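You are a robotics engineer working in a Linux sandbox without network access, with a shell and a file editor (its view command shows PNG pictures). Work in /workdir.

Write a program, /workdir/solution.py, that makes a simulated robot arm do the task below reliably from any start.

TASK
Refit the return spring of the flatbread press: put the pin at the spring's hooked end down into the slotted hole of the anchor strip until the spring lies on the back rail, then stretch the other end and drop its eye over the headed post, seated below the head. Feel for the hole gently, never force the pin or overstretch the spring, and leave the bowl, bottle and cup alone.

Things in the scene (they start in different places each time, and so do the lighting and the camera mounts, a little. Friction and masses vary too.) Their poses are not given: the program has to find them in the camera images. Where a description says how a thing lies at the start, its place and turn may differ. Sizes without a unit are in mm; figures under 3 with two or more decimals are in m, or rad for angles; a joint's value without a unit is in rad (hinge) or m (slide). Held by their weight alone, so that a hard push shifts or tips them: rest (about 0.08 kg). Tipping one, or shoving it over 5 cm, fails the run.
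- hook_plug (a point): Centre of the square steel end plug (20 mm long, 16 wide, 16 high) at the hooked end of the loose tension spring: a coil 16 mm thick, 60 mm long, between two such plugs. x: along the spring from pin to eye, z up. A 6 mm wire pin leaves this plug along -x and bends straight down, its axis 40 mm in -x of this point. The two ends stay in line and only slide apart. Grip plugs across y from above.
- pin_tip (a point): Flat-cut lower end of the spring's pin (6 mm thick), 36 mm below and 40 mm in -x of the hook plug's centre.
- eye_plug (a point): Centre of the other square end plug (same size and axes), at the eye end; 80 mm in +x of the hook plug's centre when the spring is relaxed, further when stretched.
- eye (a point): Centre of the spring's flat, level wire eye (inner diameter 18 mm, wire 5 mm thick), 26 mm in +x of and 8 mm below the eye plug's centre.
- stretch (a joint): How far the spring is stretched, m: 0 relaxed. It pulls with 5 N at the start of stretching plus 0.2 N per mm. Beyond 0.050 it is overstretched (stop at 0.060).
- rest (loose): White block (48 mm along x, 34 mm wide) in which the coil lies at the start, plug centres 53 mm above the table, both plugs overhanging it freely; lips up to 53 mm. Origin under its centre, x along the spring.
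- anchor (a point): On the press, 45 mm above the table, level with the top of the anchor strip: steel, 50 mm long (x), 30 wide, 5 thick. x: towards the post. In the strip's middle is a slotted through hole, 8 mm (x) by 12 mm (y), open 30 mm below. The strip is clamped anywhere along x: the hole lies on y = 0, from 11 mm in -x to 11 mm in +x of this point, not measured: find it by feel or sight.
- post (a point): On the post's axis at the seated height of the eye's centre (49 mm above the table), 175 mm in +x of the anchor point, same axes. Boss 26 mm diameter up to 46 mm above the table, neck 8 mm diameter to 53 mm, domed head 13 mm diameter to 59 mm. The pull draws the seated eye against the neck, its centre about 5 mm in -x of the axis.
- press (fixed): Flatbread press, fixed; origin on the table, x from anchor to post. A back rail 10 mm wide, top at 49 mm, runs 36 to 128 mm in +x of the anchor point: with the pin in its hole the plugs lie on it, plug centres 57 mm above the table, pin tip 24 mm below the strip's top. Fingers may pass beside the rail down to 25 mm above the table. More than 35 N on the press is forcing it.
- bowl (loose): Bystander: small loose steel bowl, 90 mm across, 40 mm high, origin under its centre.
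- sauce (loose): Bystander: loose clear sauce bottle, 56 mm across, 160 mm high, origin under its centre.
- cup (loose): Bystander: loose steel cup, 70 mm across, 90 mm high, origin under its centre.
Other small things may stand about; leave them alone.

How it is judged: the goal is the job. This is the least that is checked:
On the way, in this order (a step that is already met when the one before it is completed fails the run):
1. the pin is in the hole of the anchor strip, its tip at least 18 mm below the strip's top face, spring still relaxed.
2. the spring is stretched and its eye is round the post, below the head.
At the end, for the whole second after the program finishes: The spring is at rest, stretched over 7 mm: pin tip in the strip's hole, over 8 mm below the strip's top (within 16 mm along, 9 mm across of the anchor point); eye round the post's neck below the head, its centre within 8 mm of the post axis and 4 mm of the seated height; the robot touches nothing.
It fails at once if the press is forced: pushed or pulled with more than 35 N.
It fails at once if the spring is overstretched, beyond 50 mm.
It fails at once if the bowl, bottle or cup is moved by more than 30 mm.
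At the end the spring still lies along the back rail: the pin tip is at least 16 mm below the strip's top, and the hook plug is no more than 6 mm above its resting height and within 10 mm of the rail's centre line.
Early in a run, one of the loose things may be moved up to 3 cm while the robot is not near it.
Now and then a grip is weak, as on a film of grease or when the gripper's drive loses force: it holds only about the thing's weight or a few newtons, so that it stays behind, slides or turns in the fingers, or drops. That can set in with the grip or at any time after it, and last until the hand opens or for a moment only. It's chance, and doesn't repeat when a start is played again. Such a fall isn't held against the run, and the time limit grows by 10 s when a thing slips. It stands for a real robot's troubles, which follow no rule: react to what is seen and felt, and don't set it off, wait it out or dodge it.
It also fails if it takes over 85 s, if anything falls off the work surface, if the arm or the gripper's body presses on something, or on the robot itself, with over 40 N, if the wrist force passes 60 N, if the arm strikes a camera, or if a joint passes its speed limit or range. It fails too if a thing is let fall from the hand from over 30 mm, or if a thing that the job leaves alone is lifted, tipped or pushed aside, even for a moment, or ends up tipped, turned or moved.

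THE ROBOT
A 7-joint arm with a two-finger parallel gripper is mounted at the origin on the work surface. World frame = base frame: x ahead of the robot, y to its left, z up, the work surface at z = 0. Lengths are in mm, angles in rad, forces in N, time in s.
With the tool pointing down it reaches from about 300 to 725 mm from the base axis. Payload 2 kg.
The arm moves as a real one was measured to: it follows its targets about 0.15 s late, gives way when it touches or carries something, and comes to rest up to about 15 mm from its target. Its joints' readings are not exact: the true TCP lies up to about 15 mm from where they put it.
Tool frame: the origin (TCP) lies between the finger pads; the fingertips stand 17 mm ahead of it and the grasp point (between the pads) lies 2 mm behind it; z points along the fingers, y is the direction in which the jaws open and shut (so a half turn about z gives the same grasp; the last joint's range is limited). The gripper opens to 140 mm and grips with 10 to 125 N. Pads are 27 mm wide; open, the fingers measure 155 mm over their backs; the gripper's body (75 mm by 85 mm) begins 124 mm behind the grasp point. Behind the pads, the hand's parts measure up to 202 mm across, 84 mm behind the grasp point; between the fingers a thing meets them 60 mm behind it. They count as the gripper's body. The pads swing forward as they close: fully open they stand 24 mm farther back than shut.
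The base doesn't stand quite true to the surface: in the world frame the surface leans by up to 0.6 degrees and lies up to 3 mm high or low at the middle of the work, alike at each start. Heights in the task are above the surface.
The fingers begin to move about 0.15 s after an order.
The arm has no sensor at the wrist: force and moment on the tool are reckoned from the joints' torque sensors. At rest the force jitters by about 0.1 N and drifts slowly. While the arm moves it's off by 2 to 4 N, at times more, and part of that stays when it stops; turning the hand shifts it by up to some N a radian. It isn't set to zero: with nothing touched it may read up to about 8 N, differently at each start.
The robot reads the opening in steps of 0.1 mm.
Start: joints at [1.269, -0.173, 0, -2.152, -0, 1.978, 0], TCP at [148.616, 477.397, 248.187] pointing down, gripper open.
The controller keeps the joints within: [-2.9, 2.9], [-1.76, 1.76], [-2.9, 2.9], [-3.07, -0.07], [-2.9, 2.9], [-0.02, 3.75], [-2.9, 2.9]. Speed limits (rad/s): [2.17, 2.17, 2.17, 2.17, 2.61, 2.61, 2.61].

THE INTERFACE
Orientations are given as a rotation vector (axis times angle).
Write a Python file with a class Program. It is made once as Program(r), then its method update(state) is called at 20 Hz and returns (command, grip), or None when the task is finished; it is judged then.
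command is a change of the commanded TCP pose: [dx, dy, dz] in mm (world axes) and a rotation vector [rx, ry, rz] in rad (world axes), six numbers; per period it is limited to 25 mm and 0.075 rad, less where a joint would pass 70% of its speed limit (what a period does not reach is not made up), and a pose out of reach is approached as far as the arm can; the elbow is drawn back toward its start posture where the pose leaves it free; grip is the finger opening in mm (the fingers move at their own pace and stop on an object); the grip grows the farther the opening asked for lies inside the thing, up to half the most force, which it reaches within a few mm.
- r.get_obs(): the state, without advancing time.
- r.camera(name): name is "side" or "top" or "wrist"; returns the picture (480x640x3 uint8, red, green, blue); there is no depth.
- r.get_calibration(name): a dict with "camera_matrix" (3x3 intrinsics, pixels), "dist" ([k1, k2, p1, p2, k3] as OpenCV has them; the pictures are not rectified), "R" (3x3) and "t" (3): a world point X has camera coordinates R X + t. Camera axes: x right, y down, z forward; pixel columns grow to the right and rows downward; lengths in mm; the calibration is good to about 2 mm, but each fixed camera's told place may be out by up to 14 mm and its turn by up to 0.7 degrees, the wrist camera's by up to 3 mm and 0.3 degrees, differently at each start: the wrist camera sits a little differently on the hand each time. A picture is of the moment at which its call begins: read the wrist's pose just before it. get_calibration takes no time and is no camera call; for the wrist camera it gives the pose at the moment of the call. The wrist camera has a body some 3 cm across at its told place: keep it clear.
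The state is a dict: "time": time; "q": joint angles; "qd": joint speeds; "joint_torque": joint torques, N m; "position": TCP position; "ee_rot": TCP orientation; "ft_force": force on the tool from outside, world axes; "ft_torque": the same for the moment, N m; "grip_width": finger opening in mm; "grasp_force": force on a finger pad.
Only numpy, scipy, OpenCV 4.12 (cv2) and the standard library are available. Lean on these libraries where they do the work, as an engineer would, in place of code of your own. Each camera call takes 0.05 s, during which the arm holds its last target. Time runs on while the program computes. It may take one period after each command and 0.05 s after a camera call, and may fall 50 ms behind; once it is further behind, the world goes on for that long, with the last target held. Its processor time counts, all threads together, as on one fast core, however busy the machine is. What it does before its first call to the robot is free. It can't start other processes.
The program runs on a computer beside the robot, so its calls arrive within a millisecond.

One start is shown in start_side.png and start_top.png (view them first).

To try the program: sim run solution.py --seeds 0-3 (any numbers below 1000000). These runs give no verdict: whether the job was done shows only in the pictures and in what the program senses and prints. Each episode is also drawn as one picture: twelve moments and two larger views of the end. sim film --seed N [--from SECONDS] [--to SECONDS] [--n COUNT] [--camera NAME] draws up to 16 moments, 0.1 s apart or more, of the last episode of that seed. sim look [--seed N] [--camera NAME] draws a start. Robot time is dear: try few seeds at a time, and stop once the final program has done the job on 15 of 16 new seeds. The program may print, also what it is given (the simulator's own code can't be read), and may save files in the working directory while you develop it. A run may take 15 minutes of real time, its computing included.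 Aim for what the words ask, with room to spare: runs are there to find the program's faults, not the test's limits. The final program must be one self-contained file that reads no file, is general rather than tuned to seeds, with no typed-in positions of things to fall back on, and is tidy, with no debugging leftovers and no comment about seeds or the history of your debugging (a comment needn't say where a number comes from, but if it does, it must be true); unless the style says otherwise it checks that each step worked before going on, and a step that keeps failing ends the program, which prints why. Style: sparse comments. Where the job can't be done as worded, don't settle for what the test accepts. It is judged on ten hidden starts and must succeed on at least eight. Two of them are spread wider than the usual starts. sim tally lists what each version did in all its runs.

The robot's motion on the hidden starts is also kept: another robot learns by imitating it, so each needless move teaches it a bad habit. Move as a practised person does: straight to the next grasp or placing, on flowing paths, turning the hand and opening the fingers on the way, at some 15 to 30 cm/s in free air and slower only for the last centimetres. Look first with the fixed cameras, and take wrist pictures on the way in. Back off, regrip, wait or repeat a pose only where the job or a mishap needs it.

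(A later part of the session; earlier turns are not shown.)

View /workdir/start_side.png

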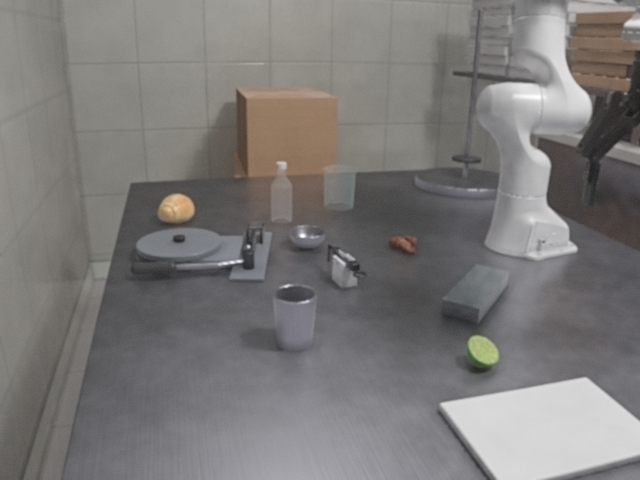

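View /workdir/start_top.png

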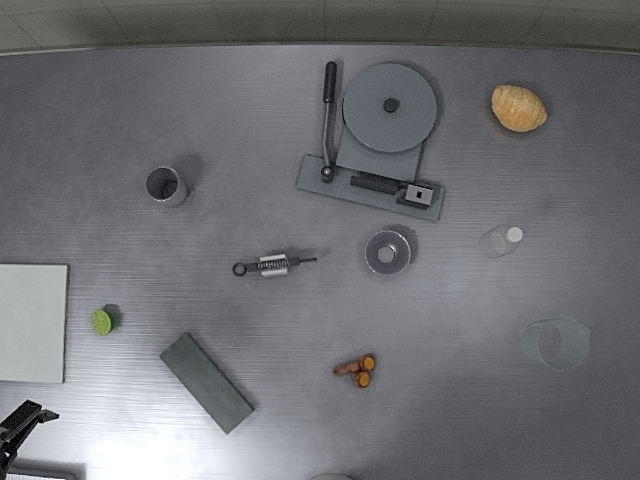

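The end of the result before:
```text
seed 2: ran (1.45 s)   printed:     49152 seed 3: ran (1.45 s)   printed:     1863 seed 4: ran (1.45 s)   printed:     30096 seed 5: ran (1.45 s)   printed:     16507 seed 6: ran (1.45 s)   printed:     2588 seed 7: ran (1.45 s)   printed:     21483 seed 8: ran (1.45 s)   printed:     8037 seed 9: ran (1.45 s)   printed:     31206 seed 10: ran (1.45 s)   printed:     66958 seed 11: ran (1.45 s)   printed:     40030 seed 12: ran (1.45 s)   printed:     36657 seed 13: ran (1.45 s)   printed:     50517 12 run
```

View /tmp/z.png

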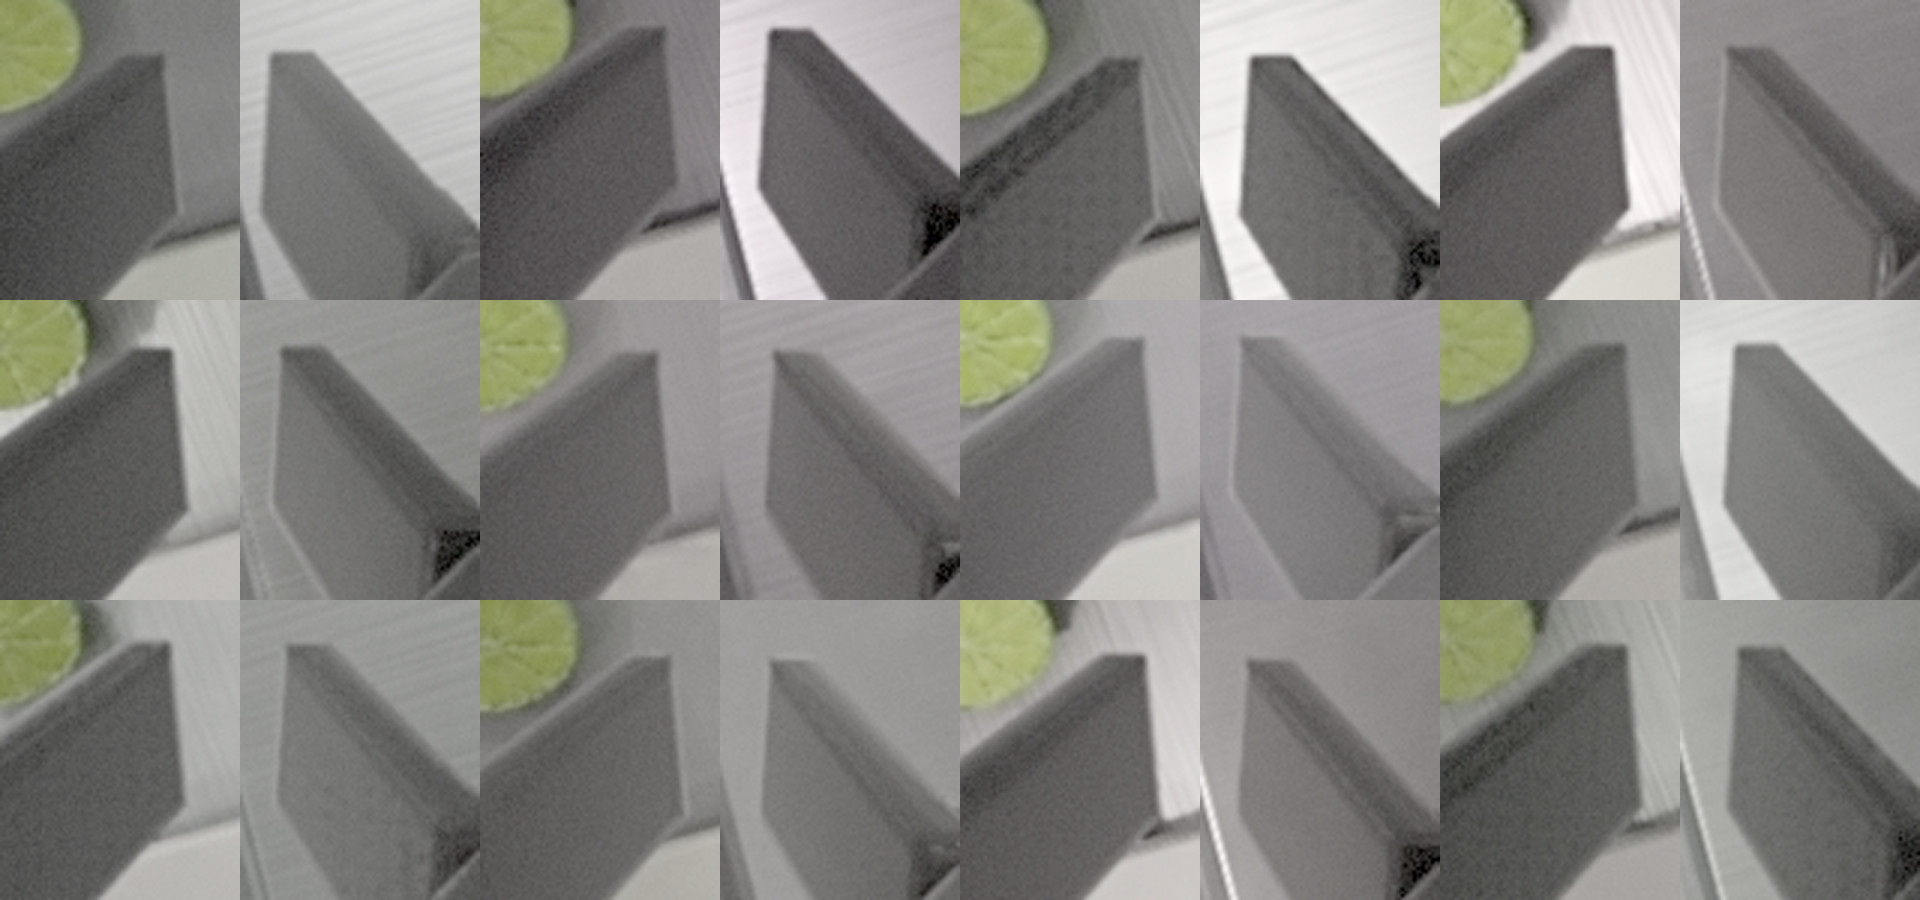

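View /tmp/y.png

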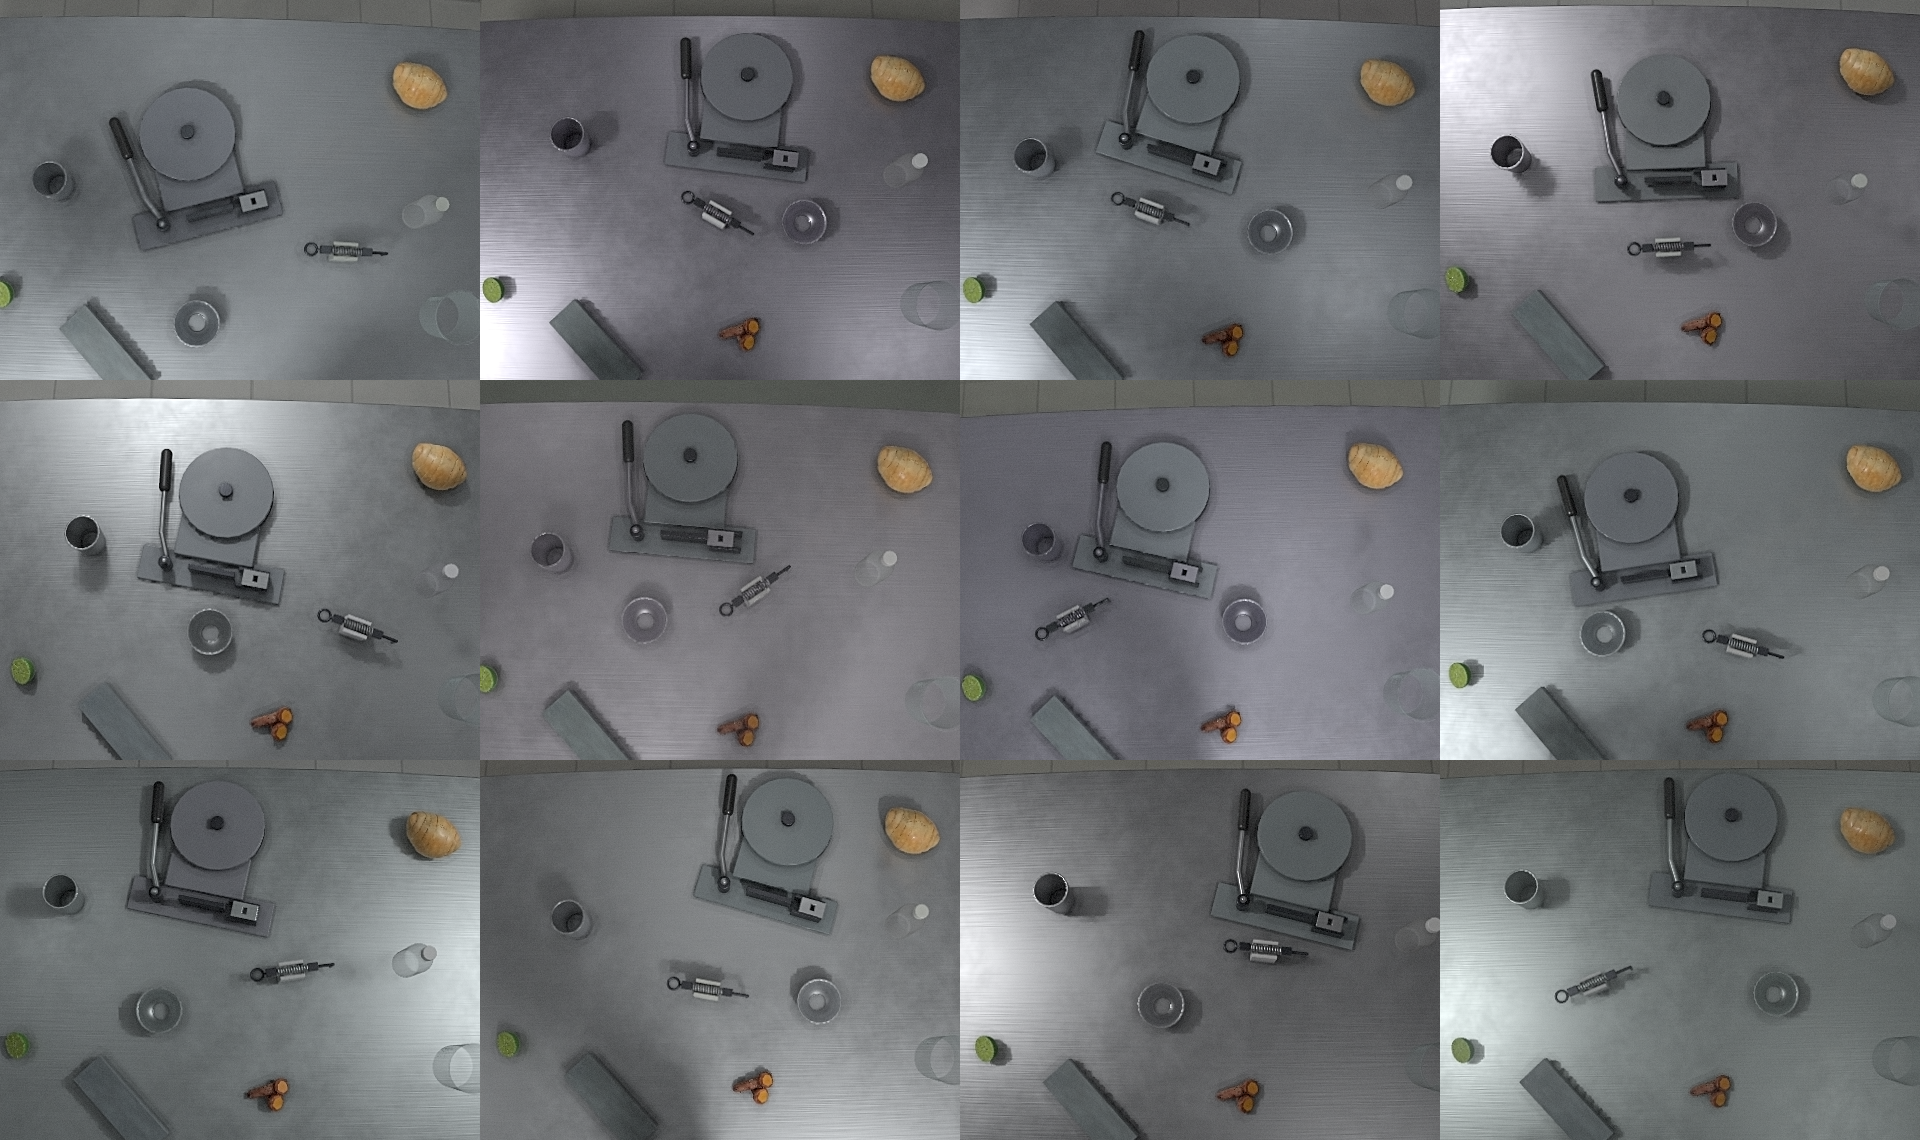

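```bash
cd /workdir; cat > dev/vis.py <<'E'
"""Refit the return spring of a flatbread press.

The top camera finds spring and press; the wrist camera refines both by fitting
edge models. The spring is held by its eye plug throughout: pin into the hole,
spring onto the rail, then stretch, and eye over the post.
Units: mm, rad, N, s. Poses are 4x4 matrices.
"""
import itertools

import cv2
import numpy as np
from scipy.spatial.transform import Rotation

cv2.setNumThreads(1)


def pose(xyz=(0, 0, 0), yaw=0.0, pitch=0.0, roll=0.0):
    T = np.eye(4)
    T[:3, :3] = Rotation.from_euler("ZYX", [yaw, pitch, roll]).as_matrix()
    T[:3, 3] = xyz
    return T


def from_twist(v):
    T = np.eye(4)
    T[:3, :3] = cv2.Rodrigues(np.array(v[3:6], float))[0]
    T[:3, 3] = v[:3]
    return T


def to_twist(T):
    return np.r_[T[:3, 3], Rotation.from_matrix(T[:3, :3]).as_rotvec()]


def apply(T, points):
    return np.asarray(points, float) @ T[:3, :3].T + T[:3, 3]


def yaw_of(T):
    return np.arctan2(T[1, 0], T[0, 0])


def unit(v):
    return v / (np.linalg.norm(v, axis=-1, keepdims=True) + 1e-9)


def box(x, y, z):
    return np.array(list(itertools.product(x, y, z)), float)


inv = np.linalg.inv

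# ---------------------------------------------------------------- edge models
# A model has one row per edge sample: point, tangent, wire radius, polarity,
# wall depth, slide. Outlines run anticlockwise seen from outside. A dark wall
# moves the outline down to its foot when it faces the camera; HIDDEN drops the
# sample then. `slide` is how the sample moves along x with the model's one
# free length (the strip's place, the spring's stretch).
DARK, BRIGHT, EITHER = 1, -1, 0
HIDDEN = -1.0


def samples(points, tangents, polarity, radius=0.0, wall=0.0, slide=0.0):
    extra = np.tile([radius, polarity, wall, slide], (len(points), 1))
    return np.hstack([points, np.broadcast_to(tangents, points.shape), extra])


def line(a, b, n, polarity, **kw):
    a, b = np.array(a, float), np.array(b, float)
    u = np.linspace(0, 1, 2 * n + 1)[1::2, None]
    return samples(a + u * (b - a), unit(b - a), polarity, **kw)


def wire(a, b, n, radius, **kw):
    return np.vstack([line(a, b, n, DARK, radius=radius, **kw),
                      line(b, a, n, DARK, radius=radius, **kw)])


def arc(centre, r, n, polarity, span=(0, 360), **kw):
    a = np.radians(np.linspace(*span, 2 * n + 1)[1::2])
    radial = np.c_[np.cos(a), np.sin(a), 0 * a]
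    tangent = np.c_[-np.sin(a), np.cos(a), 0 * a] * np.sign(span[1] - span[0])
    return samples(centre + r * radial, tangent, polarity, **kw)


def rectangle(x, y, z, nx, ny, polarity, **kw):
    c = [(x[0], y[0], z), (x[1], y[0], z), (x[1], y[1], z), (x[0], y[1], z)]
    return np.vstack([line(c[i], c[(i + 1) % 4], (nx, ny)[i % 2], polarity, **kw)
                      for i in range(4)])


def plug(x, **kw):
    return np.vstack([line((x - 9, -8, 8), (x + 9, -8, 8), 5, DARK, wall=16, **kw),
                      line((x + 9, 8, 8), (x - 9, 8, 8), 5, DARK, wall=16, **kw)])


# Spring frame: origin at the eye plug's centre.
PIN_TIP = np.array([-120.0, 0, -36])
EYE = np.array([26.0, 0, -8])
SPRING = np.vstack([
    plug(0), plug(-80, slide=-1),
    line((-90, 8, 8), (-90, 4, 8), 2, DARK, wall=16, slide=-1),
    line((-90, -4, 8), (-90, -8, 8), 2, DARK, wall=16, slide=-1),
    wire((-117, 0, 0), (-94, 0, 0), 8, 3, slide=-1),
    arc((-120, 0, 0), 0, 4, DARK, (130, 230), radius=3, slide=-1),
    arc(EYE, 11.3, 18, DARK, (-125, 125), radius=2.5),
    arc(EYE, 11.3, 14, DARK, (115, -115), radius=2.5)])
PIN = wire((-120, 0, -34), (-120, 0, -6), 6, 3, slide=-1)
REST = np.vstack([
    line((-64, -17, 0), (-16, -17, 0), 6, BRIGHT), line((-16, 17, 0), (-64, 17, 0), 6, BRIGHT),
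    line((-16, -10, 0), (-64, -10, 0), 6, BRIGHT), line((-64, 10, 0), (-16, 10, 0), 6, BRIGHT)])
SPRING_HULLS = [box((-92, 12), (-10, 10), (-9, 9)), box((-124, -90), (-4, 4), (-4, 4)),
                box((-124, -116), (-4, 4), (-37, 0)), box((10, 41), (-15, 15), (-11, -5))]

# Press frame: origin on the table under the anchor point.
STRIP_TOP, PLUG_HEIGHT, REST_HEIGHT = 45.0, 57.0, 53.0
POST = np.array([175.0, 0, 49])
STRIP = np.vstack([rectangle((-25, 25), (-15, 15), 45, 10, 10, BRIGHT, slide=1),
                   rectangle((-4, 4), (-6, 6), 45, 2, 4, DARK, slide=1)])
UPPER_PRESS = np.vstack([
    STRIP,
    line((70, -5, 49), (128, -5, 49), 8, DARK, wall=HIDDEN),
    line((128, 5, 49), (70, 5, 49), 8, DARK, wall=HIDDEN),
    line((128, -4, 49), (128, 4, 49), 3, DARK, wall=HIDDEN),
    arc((175, 0, 46), 13, 20, DARK, wall=HIDDEN),
    arc((85, -163, 50), 13, 16, DARK, wall=HIDDEN),
    arc((85, -163, 40), 93, 40, EITHER)])
PRESS = np.vstack([
    UPPER_PRESS,
    line((232, 34, 8), (-58, 34, 8), 24, EITHER),
    line((-58, 34, 8), (-58, -34, 8), 8, EITHER),
    line((232, -34, 8), (232, 34, 8), 8, EITHER),
    line((165, -26, 22), (7, -26, 22), 16, BRIGHT),
    line((7, -38, 22), (7, -100, 22), 8, BRIGHT),
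    line((165, -100, 22), (165, -38, 22), 8, BRIGHT)])


def fingertip_z(width):
    return 17 - 24 * (width / 140) ** 2.4


def finger_model(width):
    """Outline of both pads in the tool frame, as the wrist camera sees them."""
    y, z = width / 2, fingertip_z(width)
    rows = []
    for s in (1, -1):
        outline = [(13.5, s * y, z - 20), (13.5, s * y, z), (-13.5, s * y, z),
                   (-13.5, s * (y + 7), z), (-13.5, s * (y + 7), z - 30)][::s]
        rows += [line(a, b, 6, DARK) for a, b in zip(outline, outline[1:])]
    return np.vstack(rows)


def finger_hulls(width):
    y, z = width / 2, fingertip_z(width)
    hulls = []
    for s in (1, -1):
        hulls += [box((-15, 15), (s * (y - .5), s * (y + 9)), (z + 1, z - 70)),
                  box((-17, 17), (s * (y + .5), s * (y + 22)), (z - 45, -125)),
                  box((-17, 20), (s * (y + 10), s * (y + 50)), (z - 65, -125))]
    return hulls


class View:
    """One picture, with its camera model and a mask of what is in the way."""

    def __init__(self, picture, calibration):
        self.gray = cv2.GaussianBlur(
            cv2.cvtColor(picture, cv2.COLOR_RGB2GRAY).astype(np.float32), (0, 0), 0.7)
        self.K = np.array(calibration["camera_matrix"])
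        self.k1 = calibration["dist"][0]
        self.from_world = np.eye(4)
        self.from_world[:3, :3] = calibration["R"]
        self.from_world[:3, 3] = calibration["t"]
        self.free = np.zeros(self.gray.shape, np.uint8)
        self.free[4:-4, 4:-4] = 1

    def pixels(self, points):
        u = np.clip(points[..., :2] / np.maximum(points[..., 2:], 10), -1.2, 1.2)
        r2 = (u[..., :1] ** 2 + u[..., 1:] ** 2).clip(0, 1.5)
        return u * (1 + self.k1 * r2) * self.K[0, 0] + self.K[:2, 2]

    def hide(self, T, hulls):
        for hull in hulls:
            uv = self.pixels(apply(self.from_world @ T, hull)).round().astype(np.int32)
            cv2.fillConvexPoly(self.free, cv2.convexHull(uv), 0)

    def read(self, image, uv, interpolation=cv2.INTER_LINEAR):
        return cv2.remap(image, uv.astype(np.float32), None, interpolation)

    def outline(self, model, T, slide):
        """Outline points and outward directions in the object's frame, and which can show."""
        eye = inv(self.from_world @ T)[:3, 3]
        points, tangent, wall = model[:, :3].copy(), model[:, 3:6], model[:, 8]
        points[:, 0] += slide * model[:, 9]
        ray = points - eye
        wall_shows = ray[:, 1] * tangent[:, 0] > ray[:, 0] * tangent[:, 1]
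        points[:, 2] -= wall_shows * wall.clip(0)
        outward = unit(np.cross(ray, tangent))
        return points + outward * model[:, 6:7], outward, ~(wall_shows & (wall < 0))

    def share_in_sight(self, model, T):
        uv = self.pixels(apply(self.from_world @ T, model[:, :3]))
        return self.read(self.free, uv[None], cv2.INTER_NEAREST).mean()

    def edges(self, model, T, slide, reach):
        """Each sample's pixel offset to its edge, the edge's weight, and the Jacobian."""
        points, outward, shows = self.outline(model, T, slide)
        C = self.from_world @ T
        cam = apply(C, points)
        uv = self.pixels(cam)
        along = unit(self.pixels(cam + model[:, 3:6] @ C[:3, :3].T) - uv)
        normal = along[:, ::-1] * [-1, 1]
        shows &= self.read(self.free, uv[None], cv2.INTER_NEAREST)[0] > 0

        steps = np.arange(-reach - 1, reach + 1.01, 0.5)
        grid = uv[:, None] + steps[:, None] * normal[:, None]
        profile = sum(self.read(self.gray, grid + k * along[:, None]) for k in (-1.3, 0, 1.3)) / 3
        slope = (profile[:, 2:] - profile[:, :-2]) / (profile.mean(1, keepdims=True) + 30)
        slope = np.where(model[:, 7:8] == EITHER, np.abs(slope), slope * model[:, 7:8]).clip(0)
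        before, mid, after, steps = slope[:, :-2], slope[:, 1:-1], slope[:, 2:], steps[2:-2]
        peaks = np.sqrt(mid) * ((mid >= before) & (mid > after)) / (1 + (steps / reach) ** 2)
        best = np.arange(len(uv)), peaks.argmax(1)
        a, b, c = before[best], mid[best], after[best]
        offset = steps[best[1]] + 0.25 * ((c - a) / (2 * b - a - c + 1e-9)).clip(-1, 1)
        weight = shows * (peaks[best] > 0) * b ** 2 / (b ** 2 + 0.02 ** 2)

        gain = np.c_[normal, -(normal * cam[:, :2]).sum(1) / cam[:, 2]] * self.K[0, 0] / cam[:, 2:]
        gain = gain @ C[:3, :3]
        return offset, weight, np.c_[gain, np.cross(points, gain), gain[:, 0] * model[:, 9]], shows

    def fit(self, model, prior, start=None, reaches=(5, 3, 2, 2)):
        """Robust Gauss-Newton update of an estimate; also returns the share of edges found."""
        T, slide = (prior.T if start is None else start), prior.slide
        information = inv(prior.cov)
        for reach in reaches:
            offset, weight, J, shows = self.edges(model, T, slide, reach)
            away = np.r_[to_twist(inv(prior.T) @ T), slide - prior.slide]
            step = np.zeros(7)
            for scale in (reach, reach / 2, reach / 4):
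                w = weight / (1 + ((offset - J @ step) / scale) ** 2)
                H = (J.T * w) @ J + information
                step = np.linalg.solve(H, (J.T * w) @ offset - information @ away)
            T, slide = T @ from_twist(step), slide + step[6]
        found = (weight * (np.abs(offset - J @ step) < 1)).sum() / max(shows.sum(), 25)
        return Estimate(T, slide, inv(H)), found

    def search(self, model, guesses, height, reach, cell, count=1):
        """Best level shifts of the guessed poses, by matching edge directions in a plan view."""
        eye = inv(self.from_world)[:3, 3]
        centre = np.mean([T[:2, 3] for T in guesses], axis=0)

        def flatten(points):
            return (eye + (points - eye) * (height - eye[2]) / (points[:, 2:] - eye[2]))[:, :2]

        templates = []
        for T in guesses:
            points, outward, shows = self.outline(model, T, 0.0)
            flat = flatten(apply(T, points))
            normal = flatten(apply(T, points + model[:, 3:6])) - flat
            angle = np.arctan2(-normal[:, 0], normal[:, 1]) + np.pi * (model[:, 7] == BRIGHT)
            bins = np.round(angle * 8 / np.pi).astype(int) % 16
            bins = np.where(model[:, 7] == EITHER, 16 + bins % 8, bins)
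            templates.append(np.c_[bins, np.round((flat - centre) / cell).astype(int)][shows])

        n = np.ceil(np.broadcast_to(reach, 2) / cell).astype(int)
        every = np.vstack(templates)[:, 1:]
        low, high = every.min(0), every.max(0)
        xs, ys = (centre[i] + cell / 2 * np.arange(2 * (low[i] - n[i]), 2 * (high[i] + n[i]) + 1)
                  for i in (0, 1))
        C = self.from_world.astype(np.float32)
        cam = (np.float32(xs)[None, :, None] * C[:3, 0] + np.float32(ys)[:, None, None] * C[:3, 1]
               + np.float32(height) * C[:3, 2] + C[:3, 3])
        uv = self.pixels(cam)
        plan = np.log(self.read(self.gray, uv) + 30)
        size, angle = cv2.cartToPolar(cv2.Sobel(plan, -1, 1, 0), cv2.Sobel(plan, -1, 0, 1))
        size = size / (size + 0.4) * self.read(self.free, uv, cv2.INTER_NEAREST)
        size, angle = (size * 255).astype(np.uint8), (angle * (128 / np.pi)).astype(int).astype(np.uint8)
        maps = []
        for k in range(16):
            table = np.cos((np.arange(256) + 0.5) * np.pi / 128 - k * np.pi / 8).clip(0) ** 6
            response = cv2.multiply(size, cv2.LUT(angle, np.uint8(table * 255)), scale=1 / 255)
            maps.append(cv2.dilate(response, None)[::2, ::2].astype(np.uint16))
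        maps += [np.maximum(maps[k], maps[k + 8]) for k in range(8)]

        hits = []
        for T, template in zip(guesses, templates):
            total = np.zeros(2 * n[::-1] + 1, np.uint16)
            for k, x, y in (template - np.r_[0, low]).tolist():
                total += maps[k][y:y + total.shape[0], x:x + total.shape[1]]
            _, score, _, place = cv2.minMaxLoc(total)
            hit = T.copy()
            hit[:2, 3] += (place - n) * cell
            hits.append((score / len(template), hit))
        return [T for _, T in sorted(hits, key=lambda h: -h[0])[:count]]


def spread(xy, z, tilt, yaw, slide):
    return np.diag(np.square([xy, xy, z, tilt, tilt, yaw, slide]) + 1e-10)


class Estimate:
    """A pose and the model's free length, with their covariance in the object's frame."""

    def __init__(self, T, slide, cov):
        self.T, self.slide, self.cov = T, slide, cov

    def blurred(self, cov):
        return Estimate(self.T, self.slide, self.cov + cov)


def find_from_above(view, coarse, fine, pivot, height, slide_spread):
    """Search the arm's workspace, at any turn, for a level object whose origin is at `height`."""
    guesses = [pose((520, 0, height), yaw) @ pose((-pivot[0], -pivot[1], 0))
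               for yaw in np.radians(np.arange(0, 360, 5))]
    fits = [view.fit(fine, Estimate(T, 0.0, spread(20, 3, .003, .1, slide_spread)))
            for T in view.search(coarse, guesses, 48, (300, 400), 4, count=4)]
    return max(fits, key=lambda f: f[1])
E
cat > dev/t1.py <<'E'
import sys,glob,pickle,time;sys.path.insert(0,'dev')
from vis import *
np.set_printoptions(suppress=True,precision=2,linewidth=200)
def draw(v,img,model,e,s=2):
    pts,_,sh=v.outline(model,e.T,e.slide);uv=v.pixels(apply(v.from_world@e.T,pts));off,w,J,sh=v.edges(model,e.T,e.slide,2)
    for p,o,ww,q in zip(uv,off,w,sh):
        if q: cv2.circle(img,tuple(((p+.5)*s*16-8).astype(int).tolist()),20,(0,255,0) if abs(o)<1 and ww>.4 else (0,0,255),-1,cv2.LINE_AA,4)
def big(im,s=2): return cv2.resize((255*(im[...,::-1]/255.)**.7).astype('u1'),None,fx=s,fy=s,interpolation=cv2.INTER_CUBIC)
if __name__=='__main__':
  out=[]
  for f in sorted(glob.glob('data/s*.pkl')):
    d=pickle.load(open(f,'rb'));c,im=d['top'];t=time.process_time();v=View(im,c)
    SR=np.vstack([SPRING,REST])
    a,qa=find_from_above(v,SR[::2],SR,(-40,0),53,0);t1=time.process_time()
    b,qb=find_from_above(v,UPPER_PRESS[::2],PRESS,(85,-60),0,8)
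    t2=time.process_time()
    c,iw=d['wrist'];w=View(iw,c);H=from_twist(np.r_[d['st']['position'],d['st']['ee_rot']])
    e,q=w.fit(finger_model(140),Estimate(H,0,spread(3,3,.002,.004,0)),reaches=(10,6,3,2))
    print(f[5:],'%.2f %.2f'%(t1-t,t2-t1),a.T[:3,3],'%.0f %.2f'%(yaw_of(a.T)*57.3,qa),b.T[:3,3],'%.0f h%.1f %.2f'%(yaw_of(b.T)*57.3,b.slide,qb),to_twist(inv(H)@e.T)*[1,1,1,57,57,57],'%.2f'%q)
    g=big(im);draw(v,g,SR,a);draw(v,g,PRESS,b);out.append(g[60:660,350:1000])
  cv2.imwrite('/tmp/z.png',np.vstack([np.hstack(out[i:i+3]) for i in (0,3)]))
  g=big(iw);draw(w,g,finger_model(140),e);cv2.imwrite('/tmp/y.png',g)
E
python3 dev/t1.py
```

View /tmp/z.png

```text
s13002.pkl 0.11 0.06 [ 443.1  -155.97   51.6 ] 87 0.94 [533.61 -14.78  -3.69] 106 h-4.7 0.81 [ 1.49  2.08 -3.08 -0.01 -0.   -0.13] 0.63
s16507.pkl 0.05 0.06 [526.39  34.51  51.58] 59 0.87 [ 616.39 -126.67   -3.43] 82 h-9.7 0.88 [-1.85 -0.82 -1.34  0.   -0.    0.07] 0.51
s18092.pkl 0.05 0.06 [537.95 140.88  52.59] 70 0.87 [612.91 -13.34   1.4 ] 73 h7.0 0.95 [ 1.83 -0.61 -3.61 -0.   -0.   -0.09] 0.56
s1863.pkl 0.05 0.06 [425.74  55.7   52.66] 94 0.99 [565.81 -63.65   2.14] 93 h-9.1 0.88 [ 0.31 -0.16 -3.64  0.01 -0.01  0.14] 0.72
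s21483.pkl 0.05 0.06 [ 472.06 -165.25   51.45] 71 0.99 [547.55  -0.74   1.41] 81 h-4.8 0.86 [ 0.74  0.42 -2.91  0.01 -0.01  0.01] 0.68
s2588.pkl 0.05 0.06 [511.71 -39.63  51.96] 125 0.96 [633.46 -14.9    0.38] 86 h10.4 0.90 [ 0.86 -0.97 -4.97  0.   -0.01  0.  ] 0.60
s30096.pkl 0.05 0.06 [467.14 284.03  51.83] 116 0.92 [566.35  23.37  -6.51] 75 h3.4 0.95 [-0.34 -0.27 -0.92  0.    0.   -0.02] 0.48
s31206.pkl 0.05 0.06 [448.96 -59.77  51.75] 74 0.98 [584.53  12.15   1.45] 99 h4.6 0.88 [ 0.37 -1.47 -2.57 -0.01 -0.01 -0.1 ] 0.65
s36657.pkl 0.05 0.06 [502.41 -33.21  51.78] 98 0.94 [623.97  20.2   -1.85] 79 h-3.1 0.95 [-0.13  0.1  -4.21  0.   -0.01  0.02] 0.55
s40030.pkl 0.05 0.06 [457.14  88.19  52.22] 80 0.94 [ 612.9  -155.35   -0.56] 75 h-4.5 0.75 [ 2.94 -1.42 -1.85  0.   -0.01  0.03] 0.42
s49152.pkl 0.05 0.06 [562.39 -52.2   52.24] 83 0.89 [ 611.49 -220.19    2.01] 76 h1.8 0.95 [ 2.6  -0.87 -1.61  0.03 -0.01  0.3 ] 0.76
s50517.pkl 0.05 0.06 [484.24 233.9   53.06] 112 0.97 [ 660.53 -145.97    2.98] 82 h-10.2 0.89 [ 0.36 -2.02 -3.1   0.01 -0.01  0.12] 0.66
s66958.pkl 0.05 0.06 [487.76 116.36  52.29] 64 0.85 [ 542.99 -169.24   -5.65] 78 h-0.1 0.88 [ 1.96  2.02 -1.13 -0.01 -0.01 -0.07] 0.74
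s8037.pkl 0.05 0.06 [529.22 239.17  52.49] 63 0.99 [651.8    2.64   2.61] 100 h9.0 0.71 [ 1.95  0.62 -3.12 -0.01 -0.01 -0.13] 0.58
```

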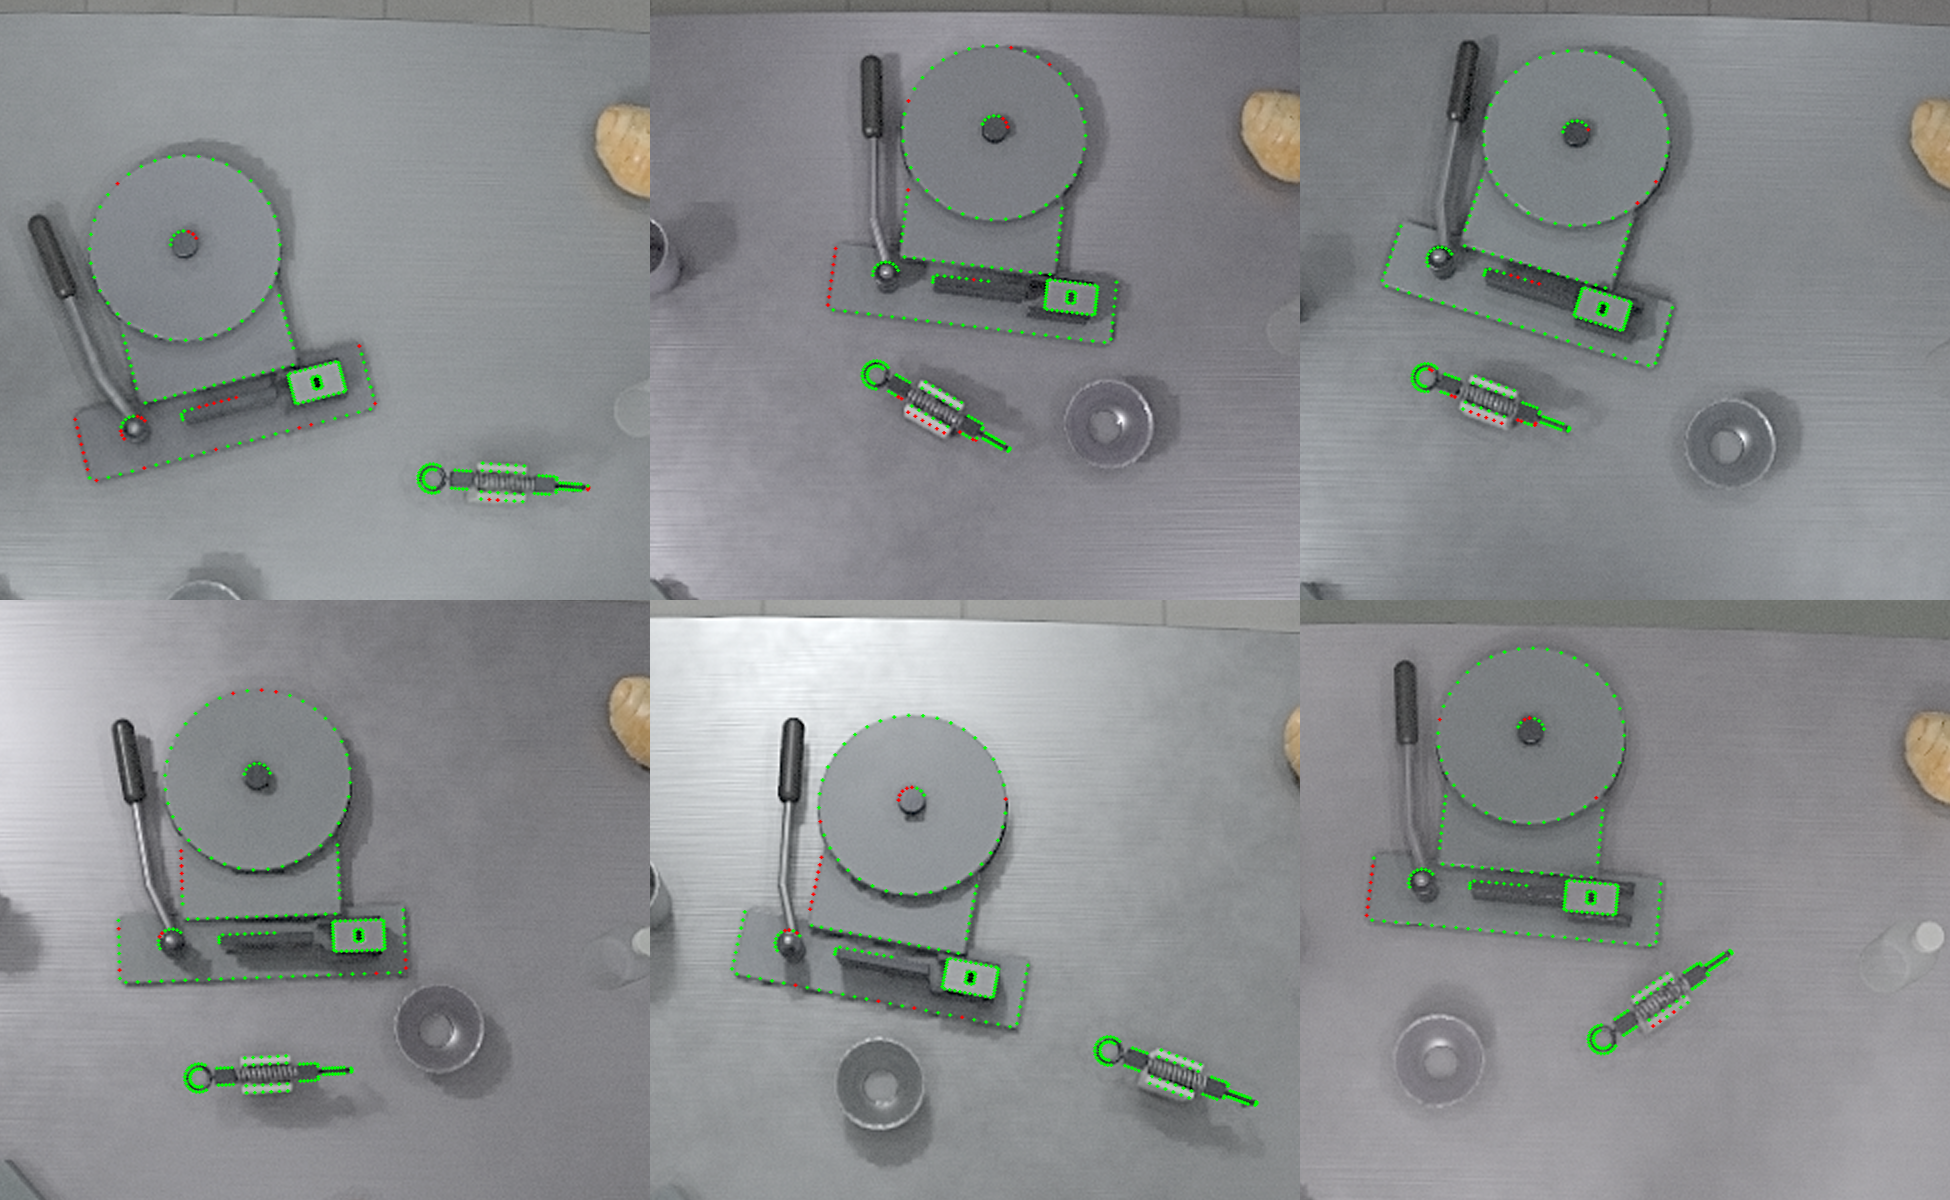

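```bash
cd /workdir; cat > dev/t2.py <<'E'
from t1 import *
l,p=pickle.load(open('data/ex0.pkl','rb'))
out=[];SR=np.vstack([SPRING,REST])
S0=pose((537.95,140.88,53),np.radians(70));P0=pose((612.9,-13.3,0),np.radians(73))
for st,c,im in p:
    t=time.process_time();v=View(im,c);H=from_twist(np.r_[st['position'],st['ee_rot']]);w=st['grip_width']
    fm=finger_model(w);f,qf=v.fit(fm,Estimate(H,0,spread(3,3,.002,.004,0)),reaches=(10,6,3,2))
    g=big(im);draw(v,g,fm,f)
    v.hide(f.T,finger_hulls(w))
    T=v.search(SR[::2],[S0@pose((0,0,z)) for z in (-10,0,10)],53,44,2)[0];t1=time.process_time()
    a,qa=v.fit(SPRING,Estimate(T,0,spread(10,10,.012,.05,0)))
    t2=time.process_time()
    T=v.search(UPPER_PRESS[::2],[P0@pose((0,0,z)) for z in (-10,0,10)],45,24,2)[0]
    b,qb=v.fit(PRESS,Estimate(T,7,spread(10,10,.012,.05,2)))
    e=lambda T:np.r_[T[:3,3],Rotation.from_matrix(T[:3,:3]).as_euler('ZYX',degrees=True)]
    print('%.3f %.3f'%(t1-t,t2-t1),to_twist(inv(H)@f.T)[:3],'%.2f'%qf,e(a.T),'%.2f'%qa,e(b.T),'%.1f %.2f'%(b.slide,qb))
    draw(v,g,SPRING,a);draw(v,g,PRESS,b);g[cv2.resize(v.free,None,fx=2,fy=2)==0,0]+=50;out.append(g[:,:1000])
cv2.imwrite('/tmp/z.png',np.vstack([np.hstack(out[2:4]),np.hstack(out[4:6])]))
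E
python3 dev/t2.py
```

View /tmp/z.png

View /tmp/y.png

```text
0.119 0.003 [ 3.95 -1.37  2.59] 0.68 [545.13 135.96  59.92  70.6   -0.11  -0.34] 0.86 [623.49  -8.51  14.29  73.88  -0.05   0.21] 5.2 0.45
0.017 0.003 [ 1.54 -0.76 -5.28] 0.65 [545.1  135.92  59.85  70.62  -0.06  -0.34] 0.88 [622.9  -10.67  13.97  73.77  -0.03   0.39] 5.5 0.43
0.017 0.003 [ 3.29 -1.19  0.44] 0.64 [542.94 138.49  59.58  70.87  -0.28  -0.42] 0.87 [621.34  -7.98  13.31  74.08   0.14  -0.02] 7.5 0.42
0.018 0.002 [ 1.81 -0.96 -4.09] 0.86 [541.67 136.01  47.89  70.31  -0.08   0.06] 0.93 [621.27 -19.69   6.79  73.34   0.48  -0.04] 10.1 0.61
0.016 0.002 [ 1.93 -0.98 -3.94] 0.71 [539.4  138.48  46.44  70.3   -0.12   0.09] 0.82 [620.79 -16.82   3.81  73.41  -0.17  -0.28] 9.9 0.57
0.016 0.003 [ 1.8  -0.81 -3.99] 0.73 [542.5  136.99  56.39  70.52  -0.32   0.35] 0.91 [621.61 -16.35   6.98  73.44   0.53  -0.7 ] 10.4 0.68
0.016 0.002 [ 2.65 -0.34 -0.99] 0.53 [541.55 138.75  52.1   70.2   -0.04   0.16] 0.99 [624.42 -14.21  -5.04  73.41  -0.13  -0.58] 7.0 0.73
```

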